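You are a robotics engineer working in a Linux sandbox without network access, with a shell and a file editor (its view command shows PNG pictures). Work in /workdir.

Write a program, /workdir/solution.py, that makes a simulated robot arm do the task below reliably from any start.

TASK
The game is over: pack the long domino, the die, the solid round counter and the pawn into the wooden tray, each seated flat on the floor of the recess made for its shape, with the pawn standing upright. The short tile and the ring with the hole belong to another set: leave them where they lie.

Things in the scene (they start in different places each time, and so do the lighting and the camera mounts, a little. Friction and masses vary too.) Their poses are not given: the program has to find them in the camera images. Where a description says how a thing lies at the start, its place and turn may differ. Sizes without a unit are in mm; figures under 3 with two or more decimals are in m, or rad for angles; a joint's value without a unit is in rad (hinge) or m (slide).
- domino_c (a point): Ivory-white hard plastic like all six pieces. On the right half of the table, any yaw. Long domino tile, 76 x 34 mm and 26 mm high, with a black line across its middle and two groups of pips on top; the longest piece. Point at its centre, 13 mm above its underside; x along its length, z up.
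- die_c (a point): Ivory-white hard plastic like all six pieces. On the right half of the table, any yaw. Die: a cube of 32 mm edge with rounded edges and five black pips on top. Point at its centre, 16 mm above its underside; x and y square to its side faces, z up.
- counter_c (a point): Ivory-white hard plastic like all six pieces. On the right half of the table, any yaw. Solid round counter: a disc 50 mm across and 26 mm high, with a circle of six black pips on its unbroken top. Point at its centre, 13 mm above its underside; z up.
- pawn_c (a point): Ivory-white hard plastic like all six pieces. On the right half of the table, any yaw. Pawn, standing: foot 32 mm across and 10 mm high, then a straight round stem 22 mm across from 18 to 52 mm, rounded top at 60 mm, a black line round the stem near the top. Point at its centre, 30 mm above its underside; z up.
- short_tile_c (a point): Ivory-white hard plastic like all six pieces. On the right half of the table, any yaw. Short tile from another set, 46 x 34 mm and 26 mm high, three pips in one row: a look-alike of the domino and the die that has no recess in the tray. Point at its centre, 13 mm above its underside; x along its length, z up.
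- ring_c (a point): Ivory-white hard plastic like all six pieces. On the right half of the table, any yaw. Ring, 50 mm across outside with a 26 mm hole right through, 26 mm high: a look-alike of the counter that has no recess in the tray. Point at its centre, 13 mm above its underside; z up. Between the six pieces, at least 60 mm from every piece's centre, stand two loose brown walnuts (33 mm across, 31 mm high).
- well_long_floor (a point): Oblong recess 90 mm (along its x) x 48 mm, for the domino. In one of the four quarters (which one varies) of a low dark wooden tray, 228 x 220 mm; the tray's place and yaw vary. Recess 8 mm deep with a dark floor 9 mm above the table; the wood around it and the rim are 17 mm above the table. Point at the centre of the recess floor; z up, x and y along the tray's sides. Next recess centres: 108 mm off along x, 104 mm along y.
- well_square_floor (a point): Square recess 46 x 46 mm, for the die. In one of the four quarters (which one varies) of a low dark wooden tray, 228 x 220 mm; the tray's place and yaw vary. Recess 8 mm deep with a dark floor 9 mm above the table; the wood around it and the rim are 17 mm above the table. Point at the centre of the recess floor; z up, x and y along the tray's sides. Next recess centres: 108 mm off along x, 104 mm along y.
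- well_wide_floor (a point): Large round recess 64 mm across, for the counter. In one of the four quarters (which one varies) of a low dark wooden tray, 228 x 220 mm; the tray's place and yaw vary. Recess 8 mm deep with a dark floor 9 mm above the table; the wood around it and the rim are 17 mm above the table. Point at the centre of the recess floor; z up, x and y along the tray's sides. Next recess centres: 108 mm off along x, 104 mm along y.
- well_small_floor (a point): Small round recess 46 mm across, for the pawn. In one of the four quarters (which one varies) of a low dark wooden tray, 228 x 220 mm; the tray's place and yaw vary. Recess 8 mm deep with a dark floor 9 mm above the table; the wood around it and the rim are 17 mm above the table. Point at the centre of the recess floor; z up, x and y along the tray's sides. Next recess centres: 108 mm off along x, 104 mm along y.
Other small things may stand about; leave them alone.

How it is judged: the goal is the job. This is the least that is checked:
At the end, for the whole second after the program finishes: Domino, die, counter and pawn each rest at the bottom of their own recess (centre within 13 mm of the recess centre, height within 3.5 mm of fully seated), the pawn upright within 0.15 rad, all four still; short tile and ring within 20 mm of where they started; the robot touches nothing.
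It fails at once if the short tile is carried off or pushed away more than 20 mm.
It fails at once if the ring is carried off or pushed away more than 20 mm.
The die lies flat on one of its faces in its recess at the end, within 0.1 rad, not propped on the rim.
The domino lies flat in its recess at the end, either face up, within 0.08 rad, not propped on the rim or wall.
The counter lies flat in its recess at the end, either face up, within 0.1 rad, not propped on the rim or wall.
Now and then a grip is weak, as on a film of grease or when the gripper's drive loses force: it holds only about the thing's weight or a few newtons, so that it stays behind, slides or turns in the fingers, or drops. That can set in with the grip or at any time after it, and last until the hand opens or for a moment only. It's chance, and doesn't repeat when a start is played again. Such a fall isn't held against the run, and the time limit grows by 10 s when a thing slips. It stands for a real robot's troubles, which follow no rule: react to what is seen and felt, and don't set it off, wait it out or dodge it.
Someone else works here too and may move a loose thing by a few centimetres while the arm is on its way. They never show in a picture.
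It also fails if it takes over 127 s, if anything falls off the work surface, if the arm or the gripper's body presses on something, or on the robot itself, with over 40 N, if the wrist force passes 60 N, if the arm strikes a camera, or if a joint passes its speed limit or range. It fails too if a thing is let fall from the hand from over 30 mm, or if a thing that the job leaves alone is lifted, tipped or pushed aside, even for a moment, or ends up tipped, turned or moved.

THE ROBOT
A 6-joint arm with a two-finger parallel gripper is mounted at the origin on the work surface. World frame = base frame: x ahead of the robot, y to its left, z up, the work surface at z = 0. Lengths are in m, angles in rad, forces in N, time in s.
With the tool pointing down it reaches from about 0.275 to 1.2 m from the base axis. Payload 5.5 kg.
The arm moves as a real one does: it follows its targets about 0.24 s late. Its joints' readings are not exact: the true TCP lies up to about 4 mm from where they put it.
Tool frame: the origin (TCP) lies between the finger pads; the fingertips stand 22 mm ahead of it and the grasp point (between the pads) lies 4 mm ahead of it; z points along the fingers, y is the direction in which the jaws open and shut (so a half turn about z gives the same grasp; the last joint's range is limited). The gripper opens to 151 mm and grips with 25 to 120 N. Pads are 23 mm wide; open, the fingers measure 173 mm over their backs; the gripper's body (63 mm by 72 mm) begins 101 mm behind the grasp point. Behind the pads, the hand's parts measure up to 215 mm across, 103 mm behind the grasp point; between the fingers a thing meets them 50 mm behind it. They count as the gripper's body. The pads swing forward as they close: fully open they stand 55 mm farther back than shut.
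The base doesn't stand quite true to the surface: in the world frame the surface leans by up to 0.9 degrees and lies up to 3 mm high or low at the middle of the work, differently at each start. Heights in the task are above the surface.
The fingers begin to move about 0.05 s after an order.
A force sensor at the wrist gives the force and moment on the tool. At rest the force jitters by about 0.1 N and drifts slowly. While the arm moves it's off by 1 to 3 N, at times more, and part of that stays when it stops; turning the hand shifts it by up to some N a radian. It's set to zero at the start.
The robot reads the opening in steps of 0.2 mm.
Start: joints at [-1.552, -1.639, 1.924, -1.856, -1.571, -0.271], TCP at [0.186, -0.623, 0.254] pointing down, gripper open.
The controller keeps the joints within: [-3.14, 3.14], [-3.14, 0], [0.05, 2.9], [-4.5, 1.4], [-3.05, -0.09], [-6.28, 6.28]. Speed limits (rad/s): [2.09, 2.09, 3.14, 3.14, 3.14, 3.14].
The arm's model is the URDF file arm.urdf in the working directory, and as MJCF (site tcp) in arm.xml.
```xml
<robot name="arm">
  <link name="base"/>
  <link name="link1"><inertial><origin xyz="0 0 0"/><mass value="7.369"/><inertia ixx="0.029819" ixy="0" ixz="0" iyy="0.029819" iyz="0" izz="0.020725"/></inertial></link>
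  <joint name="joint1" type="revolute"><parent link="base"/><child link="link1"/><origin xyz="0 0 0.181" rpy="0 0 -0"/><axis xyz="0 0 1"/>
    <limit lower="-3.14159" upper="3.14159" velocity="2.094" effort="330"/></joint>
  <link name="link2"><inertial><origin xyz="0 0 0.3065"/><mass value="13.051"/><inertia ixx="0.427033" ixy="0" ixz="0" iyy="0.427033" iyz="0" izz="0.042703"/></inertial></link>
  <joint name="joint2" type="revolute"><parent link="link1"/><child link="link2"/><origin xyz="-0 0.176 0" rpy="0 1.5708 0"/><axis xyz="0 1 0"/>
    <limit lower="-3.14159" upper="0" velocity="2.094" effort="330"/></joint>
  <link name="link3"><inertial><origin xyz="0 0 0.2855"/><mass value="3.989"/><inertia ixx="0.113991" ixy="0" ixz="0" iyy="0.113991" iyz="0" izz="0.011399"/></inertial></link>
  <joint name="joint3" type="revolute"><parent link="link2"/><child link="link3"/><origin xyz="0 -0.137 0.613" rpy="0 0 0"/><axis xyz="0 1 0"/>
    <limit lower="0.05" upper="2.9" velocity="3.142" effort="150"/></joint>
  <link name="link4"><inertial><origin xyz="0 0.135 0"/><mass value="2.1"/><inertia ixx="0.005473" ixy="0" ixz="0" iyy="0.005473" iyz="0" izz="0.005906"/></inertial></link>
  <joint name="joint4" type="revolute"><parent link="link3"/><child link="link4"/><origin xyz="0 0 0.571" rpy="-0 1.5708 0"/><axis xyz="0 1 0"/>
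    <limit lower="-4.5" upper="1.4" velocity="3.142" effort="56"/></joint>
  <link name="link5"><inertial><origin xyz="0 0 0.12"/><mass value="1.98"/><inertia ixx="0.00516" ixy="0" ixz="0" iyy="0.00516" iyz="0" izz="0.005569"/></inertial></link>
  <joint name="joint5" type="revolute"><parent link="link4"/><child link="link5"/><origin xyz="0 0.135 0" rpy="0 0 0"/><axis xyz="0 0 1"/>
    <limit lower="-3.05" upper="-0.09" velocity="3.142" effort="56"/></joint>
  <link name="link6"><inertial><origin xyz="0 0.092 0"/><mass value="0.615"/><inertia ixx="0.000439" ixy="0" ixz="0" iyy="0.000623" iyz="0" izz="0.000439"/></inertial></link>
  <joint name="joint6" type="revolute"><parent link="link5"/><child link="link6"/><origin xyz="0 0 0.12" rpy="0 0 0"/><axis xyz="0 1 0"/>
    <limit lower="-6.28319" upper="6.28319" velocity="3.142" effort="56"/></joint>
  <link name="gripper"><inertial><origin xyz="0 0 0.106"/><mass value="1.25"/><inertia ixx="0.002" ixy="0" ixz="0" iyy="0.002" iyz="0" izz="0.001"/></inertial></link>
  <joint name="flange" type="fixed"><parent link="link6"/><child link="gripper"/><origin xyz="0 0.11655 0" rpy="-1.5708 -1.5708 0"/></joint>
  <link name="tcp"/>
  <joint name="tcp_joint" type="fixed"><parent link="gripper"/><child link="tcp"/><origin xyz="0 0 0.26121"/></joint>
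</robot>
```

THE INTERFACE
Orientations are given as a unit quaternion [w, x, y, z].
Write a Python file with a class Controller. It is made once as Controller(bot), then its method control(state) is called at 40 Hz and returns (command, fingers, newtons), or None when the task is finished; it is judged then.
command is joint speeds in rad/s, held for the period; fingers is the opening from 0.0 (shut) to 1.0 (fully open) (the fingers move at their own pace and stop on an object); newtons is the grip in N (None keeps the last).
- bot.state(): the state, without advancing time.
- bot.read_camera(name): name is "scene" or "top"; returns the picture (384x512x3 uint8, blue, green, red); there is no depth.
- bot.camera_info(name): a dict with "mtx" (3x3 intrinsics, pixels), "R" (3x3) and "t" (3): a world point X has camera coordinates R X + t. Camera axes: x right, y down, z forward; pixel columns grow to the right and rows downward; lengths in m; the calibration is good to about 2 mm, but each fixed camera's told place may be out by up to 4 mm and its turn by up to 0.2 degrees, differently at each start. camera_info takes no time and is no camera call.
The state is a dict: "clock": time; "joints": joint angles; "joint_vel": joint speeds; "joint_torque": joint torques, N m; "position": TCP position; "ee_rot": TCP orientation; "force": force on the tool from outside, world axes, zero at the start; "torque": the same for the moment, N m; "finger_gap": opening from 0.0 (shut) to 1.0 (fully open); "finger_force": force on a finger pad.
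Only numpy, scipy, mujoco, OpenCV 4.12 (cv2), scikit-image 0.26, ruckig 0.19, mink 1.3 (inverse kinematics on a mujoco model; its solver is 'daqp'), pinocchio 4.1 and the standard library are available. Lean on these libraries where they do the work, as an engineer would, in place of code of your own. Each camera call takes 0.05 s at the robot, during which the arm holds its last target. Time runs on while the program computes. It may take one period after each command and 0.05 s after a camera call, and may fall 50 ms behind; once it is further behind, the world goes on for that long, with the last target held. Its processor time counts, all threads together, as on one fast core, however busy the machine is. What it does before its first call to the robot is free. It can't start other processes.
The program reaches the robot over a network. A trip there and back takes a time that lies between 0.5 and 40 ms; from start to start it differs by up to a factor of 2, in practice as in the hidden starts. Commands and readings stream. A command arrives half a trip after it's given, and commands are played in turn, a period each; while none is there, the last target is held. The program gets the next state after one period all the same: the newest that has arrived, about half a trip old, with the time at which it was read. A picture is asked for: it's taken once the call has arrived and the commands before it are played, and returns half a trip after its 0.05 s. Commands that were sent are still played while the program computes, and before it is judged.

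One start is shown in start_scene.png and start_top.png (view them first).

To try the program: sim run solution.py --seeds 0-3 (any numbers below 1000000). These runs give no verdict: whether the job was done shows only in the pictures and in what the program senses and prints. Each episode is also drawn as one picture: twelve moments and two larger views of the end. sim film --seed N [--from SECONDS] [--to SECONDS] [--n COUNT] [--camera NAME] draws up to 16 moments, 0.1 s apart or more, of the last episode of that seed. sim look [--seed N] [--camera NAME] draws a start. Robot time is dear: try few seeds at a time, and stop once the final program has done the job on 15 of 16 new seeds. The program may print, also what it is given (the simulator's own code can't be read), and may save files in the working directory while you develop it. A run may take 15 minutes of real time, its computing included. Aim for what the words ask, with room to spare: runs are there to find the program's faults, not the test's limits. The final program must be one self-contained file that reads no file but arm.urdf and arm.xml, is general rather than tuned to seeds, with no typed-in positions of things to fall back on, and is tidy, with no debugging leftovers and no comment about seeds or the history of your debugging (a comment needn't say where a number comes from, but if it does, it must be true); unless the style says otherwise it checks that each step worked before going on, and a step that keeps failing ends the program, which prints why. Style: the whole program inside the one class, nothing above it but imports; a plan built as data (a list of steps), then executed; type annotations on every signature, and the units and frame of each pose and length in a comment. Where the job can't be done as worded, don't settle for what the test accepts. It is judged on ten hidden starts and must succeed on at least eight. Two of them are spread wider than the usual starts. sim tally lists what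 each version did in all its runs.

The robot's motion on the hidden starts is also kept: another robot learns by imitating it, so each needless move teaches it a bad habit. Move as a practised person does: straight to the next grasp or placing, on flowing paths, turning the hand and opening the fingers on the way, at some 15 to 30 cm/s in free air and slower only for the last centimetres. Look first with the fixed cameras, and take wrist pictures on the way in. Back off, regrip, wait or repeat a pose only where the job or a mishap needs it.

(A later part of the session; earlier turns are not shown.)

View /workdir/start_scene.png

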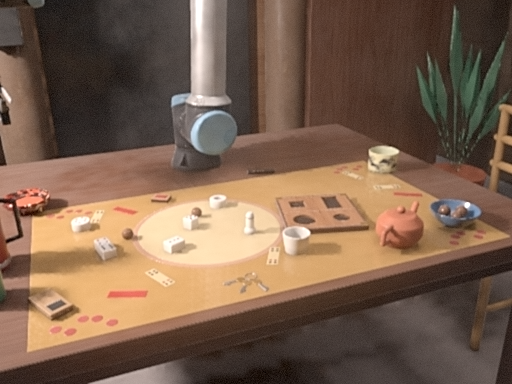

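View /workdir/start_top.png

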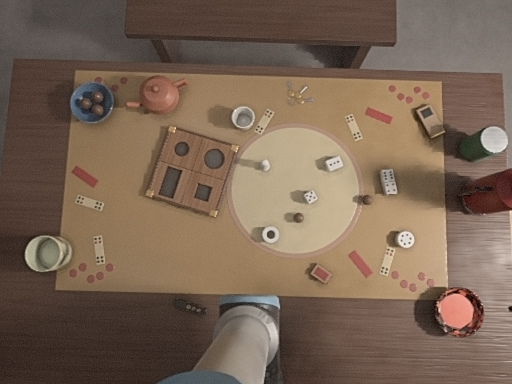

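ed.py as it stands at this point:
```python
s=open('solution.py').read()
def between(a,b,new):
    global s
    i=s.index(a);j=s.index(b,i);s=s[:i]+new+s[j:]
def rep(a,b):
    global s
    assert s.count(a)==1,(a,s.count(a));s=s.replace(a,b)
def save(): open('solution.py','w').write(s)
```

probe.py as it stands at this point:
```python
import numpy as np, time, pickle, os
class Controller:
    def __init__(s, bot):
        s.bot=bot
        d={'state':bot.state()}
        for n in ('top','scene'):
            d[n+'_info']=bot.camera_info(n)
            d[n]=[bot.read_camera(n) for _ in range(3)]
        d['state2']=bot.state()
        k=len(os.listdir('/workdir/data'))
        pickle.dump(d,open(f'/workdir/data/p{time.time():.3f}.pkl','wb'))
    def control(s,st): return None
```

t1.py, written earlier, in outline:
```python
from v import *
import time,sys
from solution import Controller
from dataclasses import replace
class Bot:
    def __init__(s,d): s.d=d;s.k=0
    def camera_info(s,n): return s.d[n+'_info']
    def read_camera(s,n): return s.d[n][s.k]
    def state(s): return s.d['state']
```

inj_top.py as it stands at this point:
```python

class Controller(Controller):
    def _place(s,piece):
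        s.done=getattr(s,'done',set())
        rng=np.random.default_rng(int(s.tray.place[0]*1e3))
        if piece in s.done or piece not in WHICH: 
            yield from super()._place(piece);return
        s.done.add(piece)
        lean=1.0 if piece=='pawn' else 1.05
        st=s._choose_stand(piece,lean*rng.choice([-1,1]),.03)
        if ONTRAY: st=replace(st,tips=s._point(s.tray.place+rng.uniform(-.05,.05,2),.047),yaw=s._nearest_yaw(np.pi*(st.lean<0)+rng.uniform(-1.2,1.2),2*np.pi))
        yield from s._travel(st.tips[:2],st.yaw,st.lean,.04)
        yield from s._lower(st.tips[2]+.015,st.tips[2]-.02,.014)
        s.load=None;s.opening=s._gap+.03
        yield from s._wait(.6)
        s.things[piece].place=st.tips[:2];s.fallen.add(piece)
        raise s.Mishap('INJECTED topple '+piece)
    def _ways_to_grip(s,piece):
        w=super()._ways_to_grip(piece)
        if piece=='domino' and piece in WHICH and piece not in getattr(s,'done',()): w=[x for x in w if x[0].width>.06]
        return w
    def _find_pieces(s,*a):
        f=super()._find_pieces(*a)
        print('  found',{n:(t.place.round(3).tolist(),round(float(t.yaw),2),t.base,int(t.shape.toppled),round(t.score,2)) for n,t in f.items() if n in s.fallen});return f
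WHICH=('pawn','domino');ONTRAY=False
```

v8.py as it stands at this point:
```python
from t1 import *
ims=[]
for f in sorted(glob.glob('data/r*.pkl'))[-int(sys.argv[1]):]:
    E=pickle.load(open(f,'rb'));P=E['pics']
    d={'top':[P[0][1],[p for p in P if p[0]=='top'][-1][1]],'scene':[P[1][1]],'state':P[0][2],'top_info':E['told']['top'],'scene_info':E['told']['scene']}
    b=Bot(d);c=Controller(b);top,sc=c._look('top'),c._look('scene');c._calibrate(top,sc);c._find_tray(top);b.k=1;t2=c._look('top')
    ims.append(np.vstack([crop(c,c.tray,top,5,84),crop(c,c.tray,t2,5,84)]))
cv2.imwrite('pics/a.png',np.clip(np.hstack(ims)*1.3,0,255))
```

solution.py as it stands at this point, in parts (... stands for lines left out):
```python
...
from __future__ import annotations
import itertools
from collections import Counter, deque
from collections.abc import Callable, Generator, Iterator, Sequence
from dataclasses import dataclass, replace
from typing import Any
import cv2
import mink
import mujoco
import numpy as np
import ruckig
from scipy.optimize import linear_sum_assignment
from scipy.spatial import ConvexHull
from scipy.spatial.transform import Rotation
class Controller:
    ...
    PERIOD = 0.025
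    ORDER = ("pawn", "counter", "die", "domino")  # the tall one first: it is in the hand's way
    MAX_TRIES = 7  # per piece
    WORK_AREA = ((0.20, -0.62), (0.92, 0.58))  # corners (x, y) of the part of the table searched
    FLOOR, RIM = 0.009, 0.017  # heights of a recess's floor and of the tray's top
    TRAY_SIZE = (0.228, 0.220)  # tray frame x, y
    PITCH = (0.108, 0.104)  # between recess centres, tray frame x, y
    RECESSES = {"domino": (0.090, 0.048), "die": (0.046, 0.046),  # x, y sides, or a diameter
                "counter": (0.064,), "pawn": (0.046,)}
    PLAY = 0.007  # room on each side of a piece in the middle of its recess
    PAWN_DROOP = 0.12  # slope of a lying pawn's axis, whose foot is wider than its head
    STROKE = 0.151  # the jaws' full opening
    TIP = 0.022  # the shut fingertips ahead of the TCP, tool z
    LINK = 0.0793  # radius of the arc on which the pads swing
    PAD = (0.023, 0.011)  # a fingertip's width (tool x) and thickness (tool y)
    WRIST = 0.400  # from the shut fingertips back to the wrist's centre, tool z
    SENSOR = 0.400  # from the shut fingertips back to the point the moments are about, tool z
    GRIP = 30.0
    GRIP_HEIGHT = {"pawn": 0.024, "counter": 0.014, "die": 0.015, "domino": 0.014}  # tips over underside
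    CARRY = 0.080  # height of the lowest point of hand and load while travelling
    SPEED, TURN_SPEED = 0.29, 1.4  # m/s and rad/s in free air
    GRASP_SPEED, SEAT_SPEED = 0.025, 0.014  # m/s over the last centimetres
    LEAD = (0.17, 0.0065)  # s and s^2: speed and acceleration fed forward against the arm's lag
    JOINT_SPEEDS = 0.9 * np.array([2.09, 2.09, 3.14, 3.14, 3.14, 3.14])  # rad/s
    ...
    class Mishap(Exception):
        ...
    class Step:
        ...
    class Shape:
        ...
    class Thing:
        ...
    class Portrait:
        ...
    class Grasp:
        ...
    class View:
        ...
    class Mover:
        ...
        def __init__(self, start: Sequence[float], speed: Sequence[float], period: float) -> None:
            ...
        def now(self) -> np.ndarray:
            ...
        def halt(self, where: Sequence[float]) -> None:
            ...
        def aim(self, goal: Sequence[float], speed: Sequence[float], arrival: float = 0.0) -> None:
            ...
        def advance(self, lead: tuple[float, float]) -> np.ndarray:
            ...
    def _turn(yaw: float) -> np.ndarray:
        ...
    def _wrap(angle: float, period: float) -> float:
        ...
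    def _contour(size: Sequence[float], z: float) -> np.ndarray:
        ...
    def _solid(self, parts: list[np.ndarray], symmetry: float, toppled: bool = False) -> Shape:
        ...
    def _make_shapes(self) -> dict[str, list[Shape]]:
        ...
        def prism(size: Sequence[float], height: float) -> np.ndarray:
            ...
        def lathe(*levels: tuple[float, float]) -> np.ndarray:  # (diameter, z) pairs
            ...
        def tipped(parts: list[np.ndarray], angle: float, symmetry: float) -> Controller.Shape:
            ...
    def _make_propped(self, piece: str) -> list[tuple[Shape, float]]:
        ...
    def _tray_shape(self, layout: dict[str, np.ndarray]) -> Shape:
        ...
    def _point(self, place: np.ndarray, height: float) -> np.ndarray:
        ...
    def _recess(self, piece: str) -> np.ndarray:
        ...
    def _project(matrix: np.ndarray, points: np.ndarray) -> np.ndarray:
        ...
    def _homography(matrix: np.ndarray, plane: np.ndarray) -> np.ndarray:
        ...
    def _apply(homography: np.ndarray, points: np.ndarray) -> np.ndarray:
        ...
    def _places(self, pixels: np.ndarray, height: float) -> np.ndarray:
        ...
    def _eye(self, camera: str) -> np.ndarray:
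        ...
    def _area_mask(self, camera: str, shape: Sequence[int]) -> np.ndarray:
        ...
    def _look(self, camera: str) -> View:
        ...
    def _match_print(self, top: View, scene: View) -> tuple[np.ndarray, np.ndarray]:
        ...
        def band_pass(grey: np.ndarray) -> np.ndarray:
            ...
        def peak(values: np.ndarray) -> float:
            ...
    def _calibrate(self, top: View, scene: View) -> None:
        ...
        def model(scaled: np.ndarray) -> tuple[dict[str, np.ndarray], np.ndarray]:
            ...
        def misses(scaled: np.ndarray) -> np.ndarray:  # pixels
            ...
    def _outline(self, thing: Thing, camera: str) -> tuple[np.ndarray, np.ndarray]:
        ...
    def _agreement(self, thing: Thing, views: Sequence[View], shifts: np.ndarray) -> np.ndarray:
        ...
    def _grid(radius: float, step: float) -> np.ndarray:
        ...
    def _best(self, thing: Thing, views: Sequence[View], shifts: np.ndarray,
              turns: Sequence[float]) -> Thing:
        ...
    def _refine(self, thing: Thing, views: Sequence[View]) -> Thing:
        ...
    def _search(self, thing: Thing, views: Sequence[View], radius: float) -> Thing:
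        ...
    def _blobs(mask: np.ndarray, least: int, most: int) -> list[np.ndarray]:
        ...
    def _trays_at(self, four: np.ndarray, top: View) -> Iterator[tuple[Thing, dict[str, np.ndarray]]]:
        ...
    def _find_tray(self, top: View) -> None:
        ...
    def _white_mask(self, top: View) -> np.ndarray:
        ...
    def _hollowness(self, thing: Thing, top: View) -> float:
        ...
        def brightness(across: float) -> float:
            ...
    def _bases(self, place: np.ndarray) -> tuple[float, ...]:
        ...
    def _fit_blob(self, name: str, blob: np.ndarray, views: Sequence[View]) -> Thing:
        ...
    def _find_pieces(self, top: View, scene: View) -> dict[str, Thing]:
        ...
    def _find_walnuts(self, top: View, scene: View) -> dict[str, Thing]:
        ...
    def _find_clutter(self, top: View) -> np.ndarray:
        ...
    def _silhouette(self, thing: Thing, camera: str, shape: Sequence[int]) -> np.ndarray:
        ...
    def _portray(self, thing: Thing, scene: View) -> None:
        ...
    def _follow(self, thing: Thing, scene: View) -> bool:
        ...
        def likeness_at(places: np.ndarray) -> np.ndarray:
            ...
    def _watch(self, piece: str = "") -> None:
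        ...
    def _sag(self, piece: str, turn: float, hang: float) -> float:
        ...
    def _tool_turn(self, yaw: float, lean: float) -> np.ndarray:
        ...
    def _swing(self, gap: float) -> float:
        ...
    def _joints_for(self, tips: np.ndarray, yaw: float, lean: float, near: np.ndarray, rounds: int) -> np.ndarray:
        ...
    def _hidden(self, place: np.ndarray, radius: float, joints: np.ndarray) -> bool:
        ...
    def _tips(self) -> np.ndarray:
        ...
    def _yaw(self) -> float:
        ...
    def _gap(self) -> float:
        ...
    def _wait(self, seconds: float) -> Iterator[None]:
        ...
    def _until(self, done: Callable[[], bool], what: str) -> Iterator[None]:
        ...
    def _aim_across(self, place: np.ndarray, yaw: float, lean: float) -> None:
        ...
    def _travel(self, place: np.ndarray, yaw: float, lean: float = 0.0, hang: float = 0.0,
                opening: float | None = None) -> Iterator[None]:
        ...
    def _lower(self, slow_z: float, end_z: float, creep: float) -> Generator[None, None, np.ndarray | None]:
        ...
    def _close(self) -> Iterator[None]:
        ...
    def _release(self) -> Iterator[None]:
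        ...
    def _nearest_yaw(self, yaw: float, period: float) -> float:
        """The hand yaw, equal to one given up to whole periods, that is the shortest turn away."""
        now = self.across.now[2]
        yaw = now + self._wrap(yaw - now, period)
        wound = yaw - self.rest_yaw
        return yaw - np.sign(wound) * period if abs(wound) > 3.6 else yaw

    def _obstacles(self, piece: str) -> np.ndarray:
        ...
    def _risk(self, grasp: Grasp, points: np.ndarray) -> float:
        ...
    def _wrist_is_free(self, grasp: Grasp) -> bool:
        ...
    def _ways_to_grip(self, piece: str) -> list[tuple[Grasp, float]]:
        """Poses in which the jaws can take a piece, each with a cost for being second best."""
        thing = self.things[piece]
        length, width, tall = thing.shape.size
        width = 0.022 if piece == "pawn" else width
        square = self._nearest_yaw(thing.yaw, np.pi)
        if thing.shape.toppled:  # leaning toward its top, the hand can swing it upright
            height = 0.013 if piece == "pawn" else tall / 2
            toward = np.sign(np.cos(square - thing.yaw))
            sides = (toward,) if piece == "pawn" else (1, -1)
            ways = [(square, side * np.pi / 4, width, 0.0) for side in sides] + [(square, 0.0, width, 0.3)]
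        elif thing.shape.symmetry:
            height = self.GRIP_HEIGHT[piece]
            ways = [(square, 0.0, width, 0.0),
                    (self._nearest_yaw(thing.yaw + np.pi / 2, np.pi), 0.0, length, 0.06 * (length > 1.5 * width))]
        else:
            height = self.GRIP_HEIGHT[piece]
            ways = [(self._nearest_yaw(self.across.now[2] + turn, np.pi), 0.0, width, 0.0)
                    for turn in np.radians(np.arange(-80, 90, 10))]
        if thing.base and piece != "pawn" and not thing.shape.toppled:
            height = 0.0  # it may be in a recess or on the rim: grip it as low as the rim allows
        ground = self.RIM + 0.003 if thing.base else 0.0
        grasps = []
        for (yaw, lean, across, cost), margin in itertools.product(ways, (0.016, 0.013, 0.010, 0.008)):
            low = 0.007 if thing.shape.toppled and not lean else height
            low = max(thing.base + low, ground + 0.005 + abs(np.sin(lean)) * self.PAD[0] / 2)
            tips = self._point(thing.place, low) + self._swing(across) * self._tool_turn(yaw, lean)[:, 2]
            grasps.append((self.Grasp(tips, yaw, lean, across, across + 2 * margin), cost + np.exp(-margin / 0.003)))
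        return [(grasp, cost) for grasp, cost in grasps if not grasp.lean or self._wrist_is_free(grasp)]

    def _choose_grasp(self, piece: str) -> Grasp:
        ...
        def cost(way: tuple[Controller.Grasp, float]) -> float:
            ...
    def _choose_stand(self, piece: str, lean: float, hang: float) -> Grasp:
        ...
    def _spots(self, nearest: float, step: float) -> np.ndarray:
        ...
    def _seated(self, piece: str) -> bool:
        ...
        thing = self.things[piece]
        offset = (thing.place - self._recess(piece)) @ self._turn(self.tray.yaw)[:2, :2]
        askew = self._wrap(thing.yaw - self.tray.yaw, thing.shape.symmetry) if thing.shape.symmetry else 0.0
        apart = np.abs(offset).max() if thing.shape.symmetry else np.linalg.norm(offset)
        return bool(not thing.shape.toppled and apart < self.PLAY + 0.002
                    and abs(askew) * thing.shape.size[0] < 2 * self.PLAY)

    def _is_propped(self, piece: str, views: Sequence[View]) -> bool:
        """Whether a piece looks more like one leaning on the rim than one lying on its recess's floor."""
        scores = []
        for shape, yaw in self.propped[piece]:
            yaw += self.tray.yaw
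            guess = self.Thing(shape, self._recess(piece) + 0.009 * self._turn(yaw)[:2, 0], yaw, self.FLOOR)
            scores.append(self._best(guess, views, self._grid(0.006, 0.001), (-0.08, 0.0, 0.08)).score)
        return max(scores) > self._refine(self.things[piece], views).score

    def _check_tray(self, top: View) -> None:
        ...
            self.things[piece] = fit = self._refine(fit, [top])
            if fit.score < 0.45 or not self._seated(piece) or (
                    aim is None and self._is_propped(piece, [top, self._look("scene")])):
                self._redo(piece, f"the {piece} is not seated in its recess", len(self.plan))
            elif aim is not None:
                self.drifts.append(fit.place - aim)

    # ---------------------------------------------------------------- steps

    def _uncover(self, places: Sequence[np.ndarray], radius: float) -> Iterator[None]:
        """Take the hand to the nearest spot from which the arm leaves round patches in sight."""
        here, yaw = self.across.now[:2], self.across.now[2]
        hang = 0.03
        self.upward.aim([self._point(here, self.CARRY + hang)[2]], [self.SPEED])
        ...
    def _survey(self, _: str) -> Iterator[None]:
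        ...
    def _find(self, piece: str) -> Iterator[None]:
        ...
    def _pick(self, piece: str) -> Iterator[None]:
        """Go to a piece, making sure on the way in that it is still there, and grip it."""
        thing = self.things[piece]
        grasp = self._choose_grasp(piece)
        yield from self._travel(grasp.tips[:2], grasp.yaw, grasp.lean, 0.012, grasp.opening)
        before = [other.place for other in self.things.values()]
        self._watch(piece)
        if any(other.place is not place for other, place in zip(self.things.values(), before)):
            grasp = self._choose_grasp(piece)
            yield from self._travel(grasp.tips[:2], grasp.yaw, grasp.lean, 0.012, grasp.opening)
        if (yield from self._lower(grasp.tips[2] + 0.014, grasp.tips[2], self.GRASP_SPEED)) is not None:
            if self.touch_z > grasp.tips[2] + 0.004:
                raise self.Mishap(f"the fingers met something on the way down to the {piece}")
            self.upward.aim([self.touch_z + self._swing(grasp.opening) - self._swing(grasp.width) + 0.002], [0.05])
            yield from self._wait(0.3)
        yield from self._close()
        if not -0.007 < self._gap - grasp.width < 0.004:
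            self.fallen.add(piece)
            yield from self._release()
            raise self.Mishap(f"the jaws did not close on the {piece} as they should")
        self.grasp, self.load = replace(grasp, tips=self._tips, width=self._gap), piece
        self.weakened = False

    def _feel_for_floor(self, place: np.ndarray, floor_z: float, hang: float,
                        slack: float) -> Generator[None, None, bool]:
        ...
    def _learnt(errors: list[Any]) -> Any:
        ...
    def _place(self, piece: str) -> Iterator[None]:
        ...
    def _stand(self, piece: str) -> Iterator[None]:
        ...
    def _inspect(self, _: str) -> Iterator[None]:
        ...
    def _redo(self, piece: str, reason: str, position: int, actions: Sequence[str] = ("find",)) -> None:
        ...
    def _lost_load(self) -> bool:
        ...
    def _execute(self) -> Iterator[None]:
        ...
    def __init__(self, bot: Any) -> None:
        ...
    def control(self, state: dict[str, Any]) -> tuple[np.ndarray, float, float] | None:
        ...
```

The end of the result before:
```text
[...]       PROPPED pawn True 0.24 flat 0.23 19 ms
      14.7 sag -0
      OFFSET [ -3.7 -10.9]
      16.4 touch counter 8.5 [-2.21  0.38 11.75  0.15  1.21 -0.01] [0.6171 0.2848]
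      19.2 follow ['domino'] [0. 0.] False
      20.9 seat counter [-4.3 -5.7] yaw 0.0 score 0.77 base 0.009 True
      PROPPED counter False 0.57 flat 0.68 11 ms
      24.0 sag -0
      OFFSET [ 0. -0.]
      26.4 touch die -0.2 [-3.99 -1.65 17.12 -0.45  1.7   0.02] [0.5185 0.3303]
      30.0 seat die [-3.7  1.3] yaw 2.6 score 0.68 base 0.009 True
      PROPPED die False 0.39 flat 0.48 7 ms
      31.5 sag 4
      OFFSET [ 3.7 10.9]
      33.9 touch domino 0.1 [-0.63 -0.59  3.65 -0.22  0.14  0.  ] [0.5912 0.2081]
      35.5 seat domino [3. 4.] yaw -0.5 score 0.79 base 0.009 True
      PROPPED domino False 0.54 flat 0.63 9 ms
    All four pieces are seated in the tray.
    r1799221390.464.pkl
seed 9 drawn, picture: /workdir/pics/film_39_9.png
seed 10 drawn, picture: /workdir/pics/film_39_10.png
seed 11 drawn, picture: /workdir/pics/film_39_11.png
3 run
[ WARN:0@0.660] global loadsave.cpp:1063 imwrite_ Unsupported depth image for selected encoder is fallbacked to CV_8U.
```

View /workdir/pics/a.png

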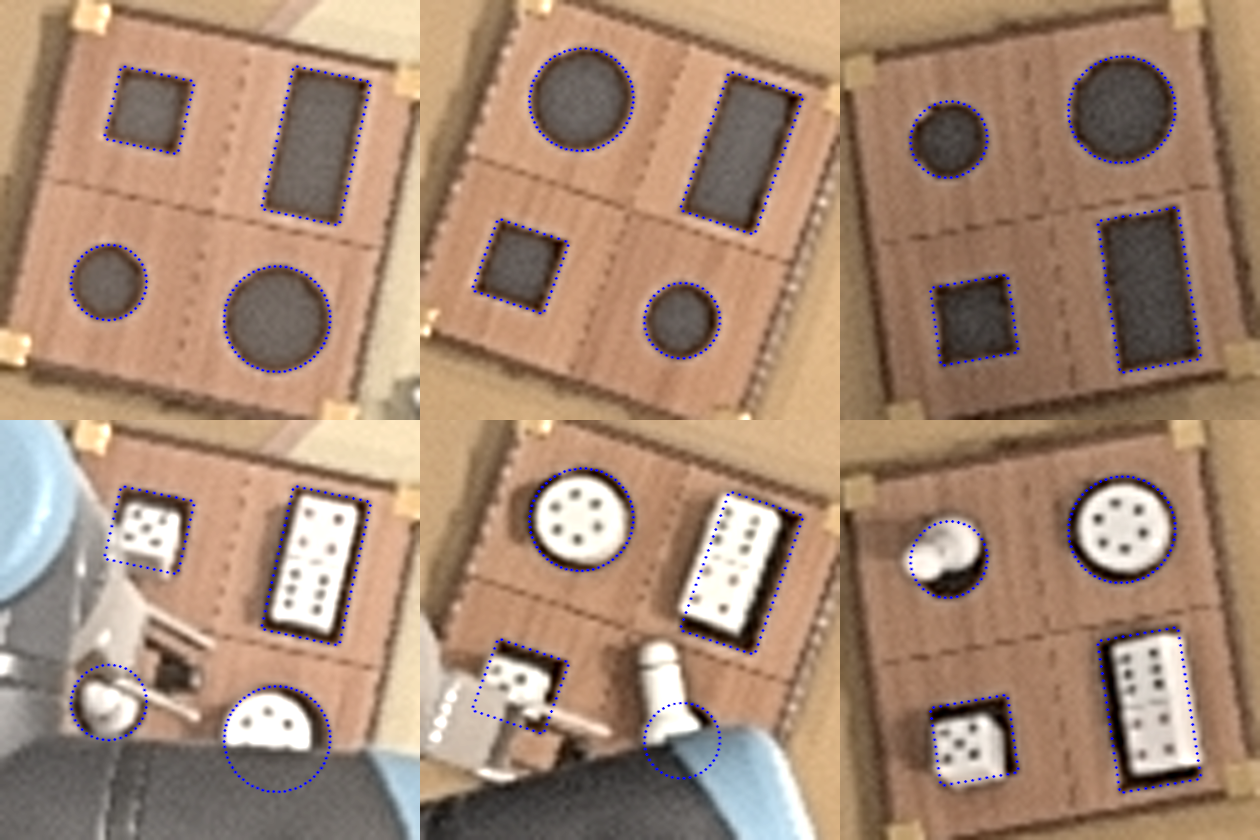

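```bash
cd /workdir; python - <<'E'
from ed import *
between("    def _is_propped(","    # ---------------------------------------------------------------- steps",'''    def _lies_flat(self, piece: str, views: Sequence[View]) -> bool:
        """Whether a piece looks more like one on its recess's floor than one leaning on the rim."""
        leaning = 0.3  # the least agreement that counts at all
        for shape, yaw in self.propped[piece]:
            yaw += self.tray.yaw
            guess = self.Thing(shape, self._recess(piece) + 0.009 * self._turn(yaw)[:2, 0], yaw, self.FLOOR)
            leaning = max(leaning, self._best(guess, views, self._grid(0.006, 0.001), (-0.08, 0.0, 0.08)).score)
        return self._refine(self.things[piece], views).score > leaning

    def _check_tray(self, top: View) -> None:
        """Follow the tray, see that the pieces put into it are seated, and learn from their offsets."""
        joints = self.state["joints"]
        if not self._hidden(self.tray.place, 0.04, joints) and self._refine(self.tray, [top]).score < 0.35:
            tray = self._best(self.tray, [top], self._grid(0.06, 0.003), np.linspace(-0.3, 0.3, 17))
            if tray.score > 0.4:
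                self.tray = self._refine(self._refine(tray, [top]), [top])
        in_sight = [piece for piece in self.unchecked if not self._hidden(self._recess(piece), 0.045, joints)]
        views = [top, self._look("scene")] if in_sight else []
        for piece in in_sight:
            let_go_at = self.unchecked.pop(piece)
            guess = self.Thing(self.shapes[piece][0], self._recess(piece), self.tray.yaw, self.FLOOR)
            fit = self._best(guess, [top], self._grid(0.015, 0.002), np.linspace(-0.3, 0.3, 7))
            self.things[piece] = fit = self._refine(fit, [top])
            if fit.score < 0.5 or not self._seated(piece) or not self._lies_flat(piece, views):
                self._redo(piece, f"the {piece} is not seated in its recess", len(self.plan))
            elif let_go_at is not None:
                self.drifts.append(fit.place - let_go_at)

''')
rep("        ground = self.RIM + 0.003 if thing.base else 0.0\n","        ground = self.RIM if thing.base else 0.0\n")
rep("height = 0.0  # it may be in a recess or on the rim: grip it as low as the rim allows","height = self.RIM + 0.008 - thing.base  # in a recess or not, as low as the rim allows")
rep("        yield from self._close()\n","        yield from self._close()\n        if thing.base:  # the hand has been among the packed pieces\n            self.unchecked.update(dict.fromkeys(self.packed))\n")
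save()
m=open('mk.py').read()
m=m.replace("    def dump(","""    def _lies_flat(s,piece,views):
        sc=max(s._best(s.Thing(sh,s._recess(piece)+.009*s._turn(y+s.tray.yaw)[:2,0],y+s.tray.yaw,s.FLOOR),views,s._grid(.006,.001),(-.08,0,.08)).score for sh,y in s.propped[piece])
        print('       flat %.2f propped %.2f'%(s._refine(s.things[piece],views).score,sc));return super()._lies_flat(piece,views)
    def _find_pieces(s,*a):
        f=super()._find_pieces(*a)
        if s.things: print('  found',{n:(t.place.round(3).tolist(),round(float(t.yaw),2),t.base,int(t.shape.toppled),round(t.score,2)) for n,t in f.items() if n in s.fallen})
        return f
    def dump(""")
open('mk.py','w').write(m)
t=open('inj_top.py').read();t=t[:t.index("    def _find_pieces")]
open('inj_top.py','w').write(t+"WHICH=('pawn','domino');ONTRAY=False\n")
open('inj_tray.py','w').write(t+"WHICH=('pawn','counter');ONTRAY=True\n")
E
python mk.py inj_top.py; sim run dev.py --seeds 8; python mk.py inj_tray.py; sim run dev.py --seeds 12-13
```

```text
seed 8: ran (63.81 s, 1.74 s of it while the program computed)
  peaks (forces smoothed over 0.04 s; joint_speed as a share of its limit): {'wrist_N': 19.32, 'joint_speed': 0.42}; upsets: ['domino was moved 16 mm at 2.4 s']
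  printed:
      0.0 grasp pawn [ 0.566 -0.165  0.022] yaw -1.28 lean 0.00 0.022 0.054
      2.8 follow ['domino'] [ 9. 14.] True
      2.8 follow ['walnut 2'] [0. 0.] False
      2.8 grasp pawn [ 0.566 -0.165  0.022] yaw -1.28 lean 0.00 0.022 0.054
    5.1 s: the pawn slipped out of the jaws
      found {'pawn': ([0.561, -0.167], 0.0, 0.0, 0, 0.33)}
      6.2 grasp pawn [ 0.561 -0.167  0.022] yaw -1.28 lean 0.00 0.022 0.054
      7.6 follow ['walnut 2'] [0. 0.] False
      11.4 sag 8
      13.4 touch pawn 6.8 [-3.95 -0.6  19.26 -0.28  1.68 -0.01] [0.5    0.2091]
      13.5 grasp counter [ 0.63  -0.036  0.008] yaw -1.28 lean 0.00 0.05 0.082
      16.7 seat pawn [-2.3 -2.7] yaw 0.0 score 0.86 base 0.009 True
           flat 0.69 propped 0.52
      18.1 sag 2
      19.8 touch counter -0.3 [-4.62  0.13 18.94  0.2   1.96  0.01] [0.5205 0.1072]
      19.9 grasp die [ 0.496 -0.322  0.013] yaw -1.95 lean 0.00 0.031 0.063
      23.8 seat counter [-3. -1.] yaw 0.0 score 0.92 base 0.009 True
           flat 0.70 propped 0.58
      26.5 sag -0
      28.2 touch die 0.4 [-2.82 -0.63 16.25 -0.05  1.42  0.01] [0.608  0.2312]
      28.4 grasp domino [ 0.603 -0.313  0.003] yaw 0.03 lean 0.00 0.076 0.108
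      32.6 seat die [-0.4  0.3] yaw -2.2 score 0.63 base 0.009 True
           flat 0.52 propped 0.47
      38.0 touch domino 0.7 [-1.21  0.55  9.81  0.02 -3.09  0.24] [ 0.65 -0.27]
    38.6 s: INJECTED topple domino
      found {'domino': ([0.626, -0.274], -0.01, 0.0, 1, 0.38)}
      41.4 grasp domino [ 0.619 -0.274  0.009] yaw -0.01 lean 0.79 0.076 0.108
      50.7 touch domino 6.0 [-2.25  1.35 11.88  0.84 -2.7   0.46] [ 0.65 -0.27]
      50.7 follow ['ring'] [0. 0.] False
      found {'domino': ([0.64, -0.273], 1.53, 0.0, 0, 0.45)}
      53.2 grasp domino [ 0.64  -0.273  0.011] yaw 1.53 lean 0.00 0.034 0.066
      58.9 sag 2
      60.6 touch domino 0.0 [-2.88  0.32 15.6   0.2   1.21  0.02] [0.6287 0.1291]
      62.3 seat domino [ 4.  -1.3] yaw 0.0 score 0.83 base 0.009 True
           flat 0.63 propped 0.57
    All four pieces are seated in the tray.
    r1799221516.756.pkl
seed 8 drawn, picture: /workdir/pics/film_40_8.png
1 run
seed 12: ran (77.08 s, 3.38 s of it while the program computed)
  peaks (forces smoothed over 0.04 s; joint_speed as a share of its limit): {'wrist_N': 29.33, 'joint_speed': 0.49}
  printed:
      0.0 grasp pawn [ 0.534 -0.201  0.024] yaw -1.28 lean 0.00 0.022 0.054
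      9.2 touch pawn 3.9 [ 0.4   1.9   8.59 -1.97  1.64 -0.32] [0.5659 0.2453]
    9.8 s: INJECTED topple pawn
      found {'pawn': ([0.576, 0.268], 1.0, 0.017, 1, 0.53)}
      12.4 grasp pawn [0.576 0.268 0.021] yaw -2.15 lean 0.00 0.022 0.054
      19.5 touch pawn 8.4 [-5.09 -1.31 16.69 -0.54  2.27 -0.03] [0.4  0.28]
      found {'pawn': ([0.393, 0.277], 0.64, 0.0, 1, 0.54)}
      21.2 grasp pawn [0.392 0.277 0.009] yaw -2.50 lean -0.79 0.022 0.048
      31.1 touch pawn 5.6 [-2.83 -1.28 12.85 -1.77 -2.81 -0.68] [0.4  0.28]
      found {'pawn': ([0.394, 0.281], 0.0, 0.0, 0, 0.59)}
      33.7 grasp pawn [0.394 0.281 0.02 ] yaw -3.55 lean 0.00 0.022 0.054
      38.7 sag -4
      40.6 touch pawn 2.6 [-6.3  -0.42 20.61 -0.08  2.53 -0.01] [0.6304 0.1542]
      40.7 grasp counter [ 0.639 -0.156  0.011] yaw -3.55 lean 0.00 0.05 0.082
      44.0 seat pawn [-0.3 -0.7] yaw 0.0 score 0.87 base 0.009 True
           flat 0.67 propped 0.47
      48.4 touch counter 13.7 [-0.08  1.35  9.23 -2.41  1.91 -0.31] [0.5659 0.2453]
    49.0 s: INJECTED topple counter
      found {'counter': ([0.546, 0.242], 0.0, 0.017, 0, 0.66)}
      51.6 grasp counter [0.546 0.242 0.019] yaw -2.19 lean 0.00 0.05 0.082
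      55.4 sag 2
      57.4 touch counter 3.3 [-12.68  -5.25  30.16  -1.41   5.92   0.32] [0.5484 0.2797]
      57.6 grasp die [ 0.53  -0.118  0.014] yaw -1.40 lean 0.00 0.031 0.063
      61.3 seat pawn [-0.3 -0.7] yaw 0.0 score 0.87 base 0.009 True
           flat 0.66 propped 0.46
      61.3 seat counter [-3.   1.7] yaw 0.0 score 0.86 base 0.009 True
           flat 0.68 propped 0.56
      63.5 sag -2
      65.3 touch die 0.1 [-4.08 -1.3  15.83 -0.42  1.68  0.  ] [0.6536 0.2556]
      65.4 grasp domino [ 0.46  -0.285  0.013] yaw -0.50 lean 0.00 0.034 0.066
      69.7 seat die [-5.  -1.4] yaw -3.1 score 0.62 base 0.009 True
           flat 0.49 propped 0.39
      72.1 sag 4
      73.9 touch domino -0.6 [-8.06  0.01 24.85  0.06  3.33 -0.04] [0.5287 0.1794]
      75.6 seat domino [4.3 0. ] yaw 0.0 score 0.81 base 0.009 True
           flat 0.53 propped 0.47
    All four pieces are seated in the tray.
    r1799221599.661.pkl
seed 13: ran (69.45 s, 2.62 s of it while the program computed)
  peaks (forces smoothed over 0.04 s; joint_speed as a share of its limit): {'wrist_N': 23.8, 'joint_speed': 0.63}; upsets: ['domino was moved 32 mm at 1.4 s']
  printed:
      0.0 grasp pawn [ 0.583 -0.014  0.024] yaw -1.28 lean 0.00 0.022 0.054
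      3.2 follow ['domino'] [-18. -27.] True
      3.2 grasp pawn [ 0.583 -0.014  0.024] yaw -1.28 lean 0.00 0.022 0.054
      10.0 touch pawn 6.0 [ 0.53 -2.33 10.57  2.29  2.42  0.39] [0.5249 0.2742]
    10.6 s: INJECTED topple pawn
      found {'pawn': ([0.535, 0.259], 5.48, 0.017, 1, 0.65)}
      13.2 grasp pawn [0.534 0.26  0.031] yaw -3.95 lean -0.79 0.022 0.054
      23.3 touch pawn 3.3 [-2.03  0.24 10.14 -2.23 -1.66 -0.28] [0.55 0.13]
      found {'pawn': ([0.547, 0.133], 0.0, 0.0, 0, 0.61)}
      25.9 grasp pawn [0.547 0.133 0.024] yaw -4.82 lean 0.00 0.022 0.054
      30.7 sag -6
      32.4 touch pawn 0.5 [-3.14 -0.7  15.62 -0.41  1.49 -0.  ] [0.6205 0.3088]
      32.5 grasp counter [ 0.47  -0.116  0.011] yaw -3.95 lean 0.00 0.05 0.082
      36.3 seat pawn [-0.3  0.7] yaw 0.0 score 0.75 base 0.009 True
           flat 0.63 propped 0.47
      40.7 touch counter 14.8 [ 0.12 -0.95  9.41  2.15  2.14  0.25] [0.5249 0.2742]
    41.3 s: INJECTED topple counter
      found {'counter': ([0.514, 0.291], 0.0, 0.017, 0, 0.67)}
      43.9 grasp counter [0.514 0.291 0.023] yaw -3.99 lean 0.00 0.05 0.082
      47.9 sag -4
      50.1 touch counter 1.4 [-11.35  -1.29  23.5   -0.16   4.3    0.07] [0.6034 0.2057]
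      50.3 grasp die [ 0.458 -0.01   0.015] yaw -4.31 lean 0.00 0.031 0.063
      53.4 seat pawn [-0.3  1. ] yaw 0.0 score 0.74 base 0.009 True
           flat 0.62 propped 0.48
      53.4 seat counter [-1.  0.] yaw 0.0 score 0.85 base 0.009 True
           flat 0.69 propped 0.56
      55.1 sag -0
      56.9 touch die 0.1 [-4.61 -0.62 18.96 -0.21  1.89 -0.02] [0.4969 0.2237]
      57.0 grasp domino [ 0.395 -0.377  0.013] yaw -2.09 lean 0.00 0.034 0.066
      61.4 seat die [-2.7 -1.7] yaw -2.6 score 0.71 base 0.009 True
           flat 0.50 propped 0.46
      64.7 sag 2
      66.4 touch domino 1.1 [-3.7  -0.34 16.68 -0.25  1.57  0.02] [0.5153 0.3269]
      67.9 seat domino [-2.3  0.3] yaw -0.9 score 0.75 base 0.009 True
           flat 0.59 propped 0.51
    All four pieces are seated in the tray.
    r1799221599.772.pkl
seed 12 drawn, picture: /workdir/pics/film_42_12.png
seed 13 drawn, picture: /workdir/pics/film_42_13.png
2 run
```

```bash
cd /workdir; python - <<'E'
from ed import *
rep('''        in_sight = [piece for piece in self.unchecked if not self._hidden(self._recess(piece), 0.045, joints)]
        views = [top, self._look("scene")] if in_sight else []
        for piece in in_sight:
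''','''        in_sight = [piece for piece in self.unchecked if not self._hidden(self._recess(piece), 0.045, joints)]
        doubtful = [piece for piece in in_sight if self.unchecked[piece] is None]
        views = [top, self._look("scene")] if doubtful else []
        for piece in in_sight:
''')
rep("if fit.score < 0.5 or not self._seated(piece) or not self._lies_flat(piece, views):","if fit.score < 0.5 or not self._seated(piece) or (piece in doubtful and not self._lies_flat(piece, views)):")
rep("self.RIM + 0.008 - thing.base","self.RIM + 0.009 - thing.base")
rep('''        wound = yaw - self.rest_yaw
        return yaw - np.sign(wound) * period if abs(wound) > 3.6 else yaw''','''        wound = yaw - self.rest_yaw + np.arctan2(self.rest[1], self.rest[0])  # last joint's turn, arm ahead
        return yaw - np.sign(wound) * period if abs(wound) > 3.5 else yaw''')
save()
E
sed -i 's/range(3)/range(1)/' probe.py; sim run probe.py --seeds 100-159 | tail -1
cat > t4.py <<'E'
from t1 import *
from scipy.optimize import linear_sum_assignment as lsa
import solution
last={}
def spy(S,maximize): last['S']=S; return lsa(S,maximize=True)
solution.linear_sum_assignment=spy
rows=[];pl=[]
for k,d in enumerate(D):
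    c=Controller(Bot(d))
    try: list(c._survey(''))
    except Exception as e: print(k,'FAIL',e);continue
    S=last['S'];i,j=lsa(S,maximize=True);tot=S[i,j].sum();m=[]
    for a,b in sorted(zip(i,j),key=lambda x:x[1]):
        T=S.copy();T[a,b]=-9;m.append(tot-T[lsa(T,maximize=True)].sum())
    sc=[c.things[n].score if n in c.things else 0 for n in(*c.ORDER,'tile','ring')]
    nuts=sorted([round(t.score,2) for n,t in c.things.items() if 'wal' in n])[::-1]
    g=[c._choose_grasp(p) for p in c.ORDER];rk=max(c._risk(x,c._obstacles(p)) for x,p in zip(g,c.ORDER))
    if min(m)<.13 or min(sc)<.33 or len(nuts)<2 or nuts[1]<.5 or c.tray.score<.78 or rk>.03 or np.hypot(*c.plane[:2])>.0157: print(k,np.round(m,2),np.round(sc,2),nuts,'%.2f'%c.tray.score,'risk %.3f'%rk,np.degrees(c.plane[:2]).round(2))
    pl+=[c.things[n].place for n in c.ORDER]
    top,s=c._look('top'),c._look('scene')
    if k>=24: rows.append(np.hstack([crop(c,c.things[n],v,3,32) for n,v in(('pawn',top),('pawn',s),('die',top),('domino',top),('counter',top))]))
print(np.min(pl,0),np.max(pl,0))
rows+=[rows[0]*0]*(-len(rows)%4)
cv2.imwrite('pics/a.png',np.vstack([np.hstack(rows[i:i+4]) for i in range(0,len(rows),4)]))
E
OMP_NUM_THREADS=1 python t4.py
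```

View /workdir/pics/a.png

```text
60 run
0 [0.41 0.29 0.12 0.19 0.12 0.46] [0.52 0.65 0.36 0.4  0.46 0.58] [0.72, 0.59] 0.83 risk 0.001 [-0.03  0.63]
6 [0.22 0.23 0.13 0.22 0.22 0.37] [0.44 0.58 0.34 0.47 0.52 0.55] [0.66, 0.64] 0.83 risk 0.001 [-0.55  0.2 ]
8 [0.26 0.12 0.2  0.32 0.17 0.39] [0.38 0.47 0.41 0.53 0.47 0.51] [0.7, 0.57, 0.39] 0.83 risk 0.000 [-0.31 -0.08]
9 [0.24 0.3  0.23 0.22 0.17 0.43] [0.32 0.61 0.36 0.5  0.45 0.53] [0.61, 0.59, 0.41] 0.82 risk 0.000 [-0.44 -0.07]
15 [0.18 0.23 0.21 0.27 0.15 0.52] [0.31 0.55 0.37 0.49 0.43 0.62] [0.74, 0.62] 0.84 risk 0.000 [0.45 0.  ]
17 [0.16 0.09 0.22 0.3  0.23 0.33] [0.35 0.45 0.5  0.52 0.51 0.46] [0.77, 0.61, 0.33] 0.80 risk 0.002 [0.11 0.64]
22 [0.38 0.25 0.16 0.22 0.17 0.34] [0.53 0.62 0.34 0.55 0.48 0.49] [0.72, 0.4, 0.35] 0.84 risk 0.011 [-0.44 -0.19]
23 [0.12 0.27 0.16 0.21 0.16 0.42] [0.38 0.59 0.39 0.46 0.55 0.53] [0.75, 0.74] 0.84 risk 0.012 [ 0.41 -0.31]
25 [0.34 0.18 0.34 0.13 0.13 0.37] [0.37 0.56 0.42 0.45 0.49 0.5 ] [0.74, 0.66, 0.33] 0.83 risk 0.000 [0.37 0.11]
29 [0.21 0.17 0.3  0.36 0.19 0.47] [0.33 0.53 0.41 0.64 0.47 0.59] [0.73, 0.7, 0.33] 0.84 risk 0.000 [0.53 0.49]
30 [0.09 0.22 0.16 0.25 0.17 0.48] [0.33 0.56 0.36 0.5  0.42 0.6 ] [0.73, 0.65] 0.85 risk 0.000 [-0.3   0.05]
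32 [0.15 0.19 0.08 0.23 0.22 0.35] [0.3  0.49 0.31 0.46 0.45 0.45] [0.73, 0.7, 0.36] 0.82 risk 0.002 [0.63 0.29]
33 [0.1  0.25 0.13 0.26 0.19 0.45] [0.37 0.59 0.38 0.49 0.43 0.57] [0.63, 0.62] 0.82 risk 0.000 [ 0.26 -0.83]
34 [0.1  0.21 0.22 0.27 0.19 0.42] [0.3  0.53 0.38 0.49 0.43 0.53] [0.75, 0.67, 0.34] 0.84 risk 0.000 [0.68 0.17]
46 [0.08 0.24 0.17 0.27 0.27 0.43] [0.29 0.55 0.38 0.5  0.51 0.54] [0.73, 0.58] 0.82 risk 0.000 [ 0.14 -0.16]
47 [0.2  0.25 0.17 0.13 0.14 0.43] [0.27 0.63 0.43 0.4  0.42 0.57] [0.61, 0.57] 0.81 risk 0.000 [-0.16  0.32]
49 [0.25 0.1  0.11 0.22 0.16 0.34] [0.39 0.46 0.3  0.5  0.46 0.49] [0.77, 0.74, 0.38] 0.85 risk 0.002 [-0.01 -0.48]
52 [0.35 0.23 0.1  0.29 0.12 0.34] [0.52 0.59 0.32 0.57 0.49 0.53] [0.76, 0.75, 0.41] 0.85 risk 0.000 [0.69 0.31]
55 [0.38 0.11 0.2  0.19 0.2  0.47] [0.53 0.48 0.3  0.45 0.49 0.61] [0.76, 0.61, 0.33] 0.85 risk 0.005 [-0.34  0.08]
56 [0.24 0.18 0.23 0.23 0.23 0.42] [0.31 0.54 0.38 0.49 0.49 0.53] [0.74, 0.57] 0.84 risk 0.001 [ 0.27 -0.25]
60 [0.19 0.23 0.09 0.25 0.15 0.47] [0.38 0.6  0.35 0.5  0.44 0.59] [0.58, 0.51, 0.34] 0.83 risk 0.000 [-0.22  0.23]
66 [0.33 0.26 0.27 0.24 0.21 0.4 ] [0.43 0.61 0.51 0.49 0.49 0.58] [0.76, 0.48] 0.83 risk 0.000 [-0.18  0.42]
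69 [0.12 0.16 0.36 0.22 0.22 0.46] [0.38 0.51 0.47 0.47 0.52 0.58] [0.71, 0.65, 0.38] 0.82 risk 0.002 [-0.43 -0.48]
71 [0.23 0.3  0.12 0.2  0.21 0.42] [0.45 0.62 0.41 0.46 0.46 0.53] [0.65, 0.64, 0.34] 0.82 risk 0.005 [ 0.38 -0.04]
73 [0.11 0.26 0.22 0.15 0.18 0.43] [0.25 0.57 0.36 0.41 0.46 0.58] [0.77, 0.68] 0.83 risk 0.002 [-0.22  0.68]
78 [0.36 0.18 0.1  0.29 0.22 0.51] [0.54 0.53 0.36 0.52 0.51 0.63] [0.74, 0.55, 0.34] 0.83 risk 0.000 [-0.49  0.37]
79 [0.15 0.19 0.07 0.25 0.14 0.49] [0.41 0.52 0.41 0.56 0.43 0.6 ] [0.75, 0.69] 0.85 risk 0.000 [-0.52  0.44]
81 [0.22 0.26 0.37 0.16 0.12 0.45] [0.35 0.66 0.52 0.46 0.41 0.63] [0.73, 0.7] 0.82 risk 0.000 [ 0.53 -0.14]
83 [0.17 0.25 0.05 0.26 0.18 0.45] [0.36 0.63 0.39 0.49 0.51 0.6 ] [0.74, 0.59, 0.35] 0.82 risk 0.002 [ 0.28 -0.16]
[ 0.31036988 -0.49825097] [0.71874322 0.04664357]
```

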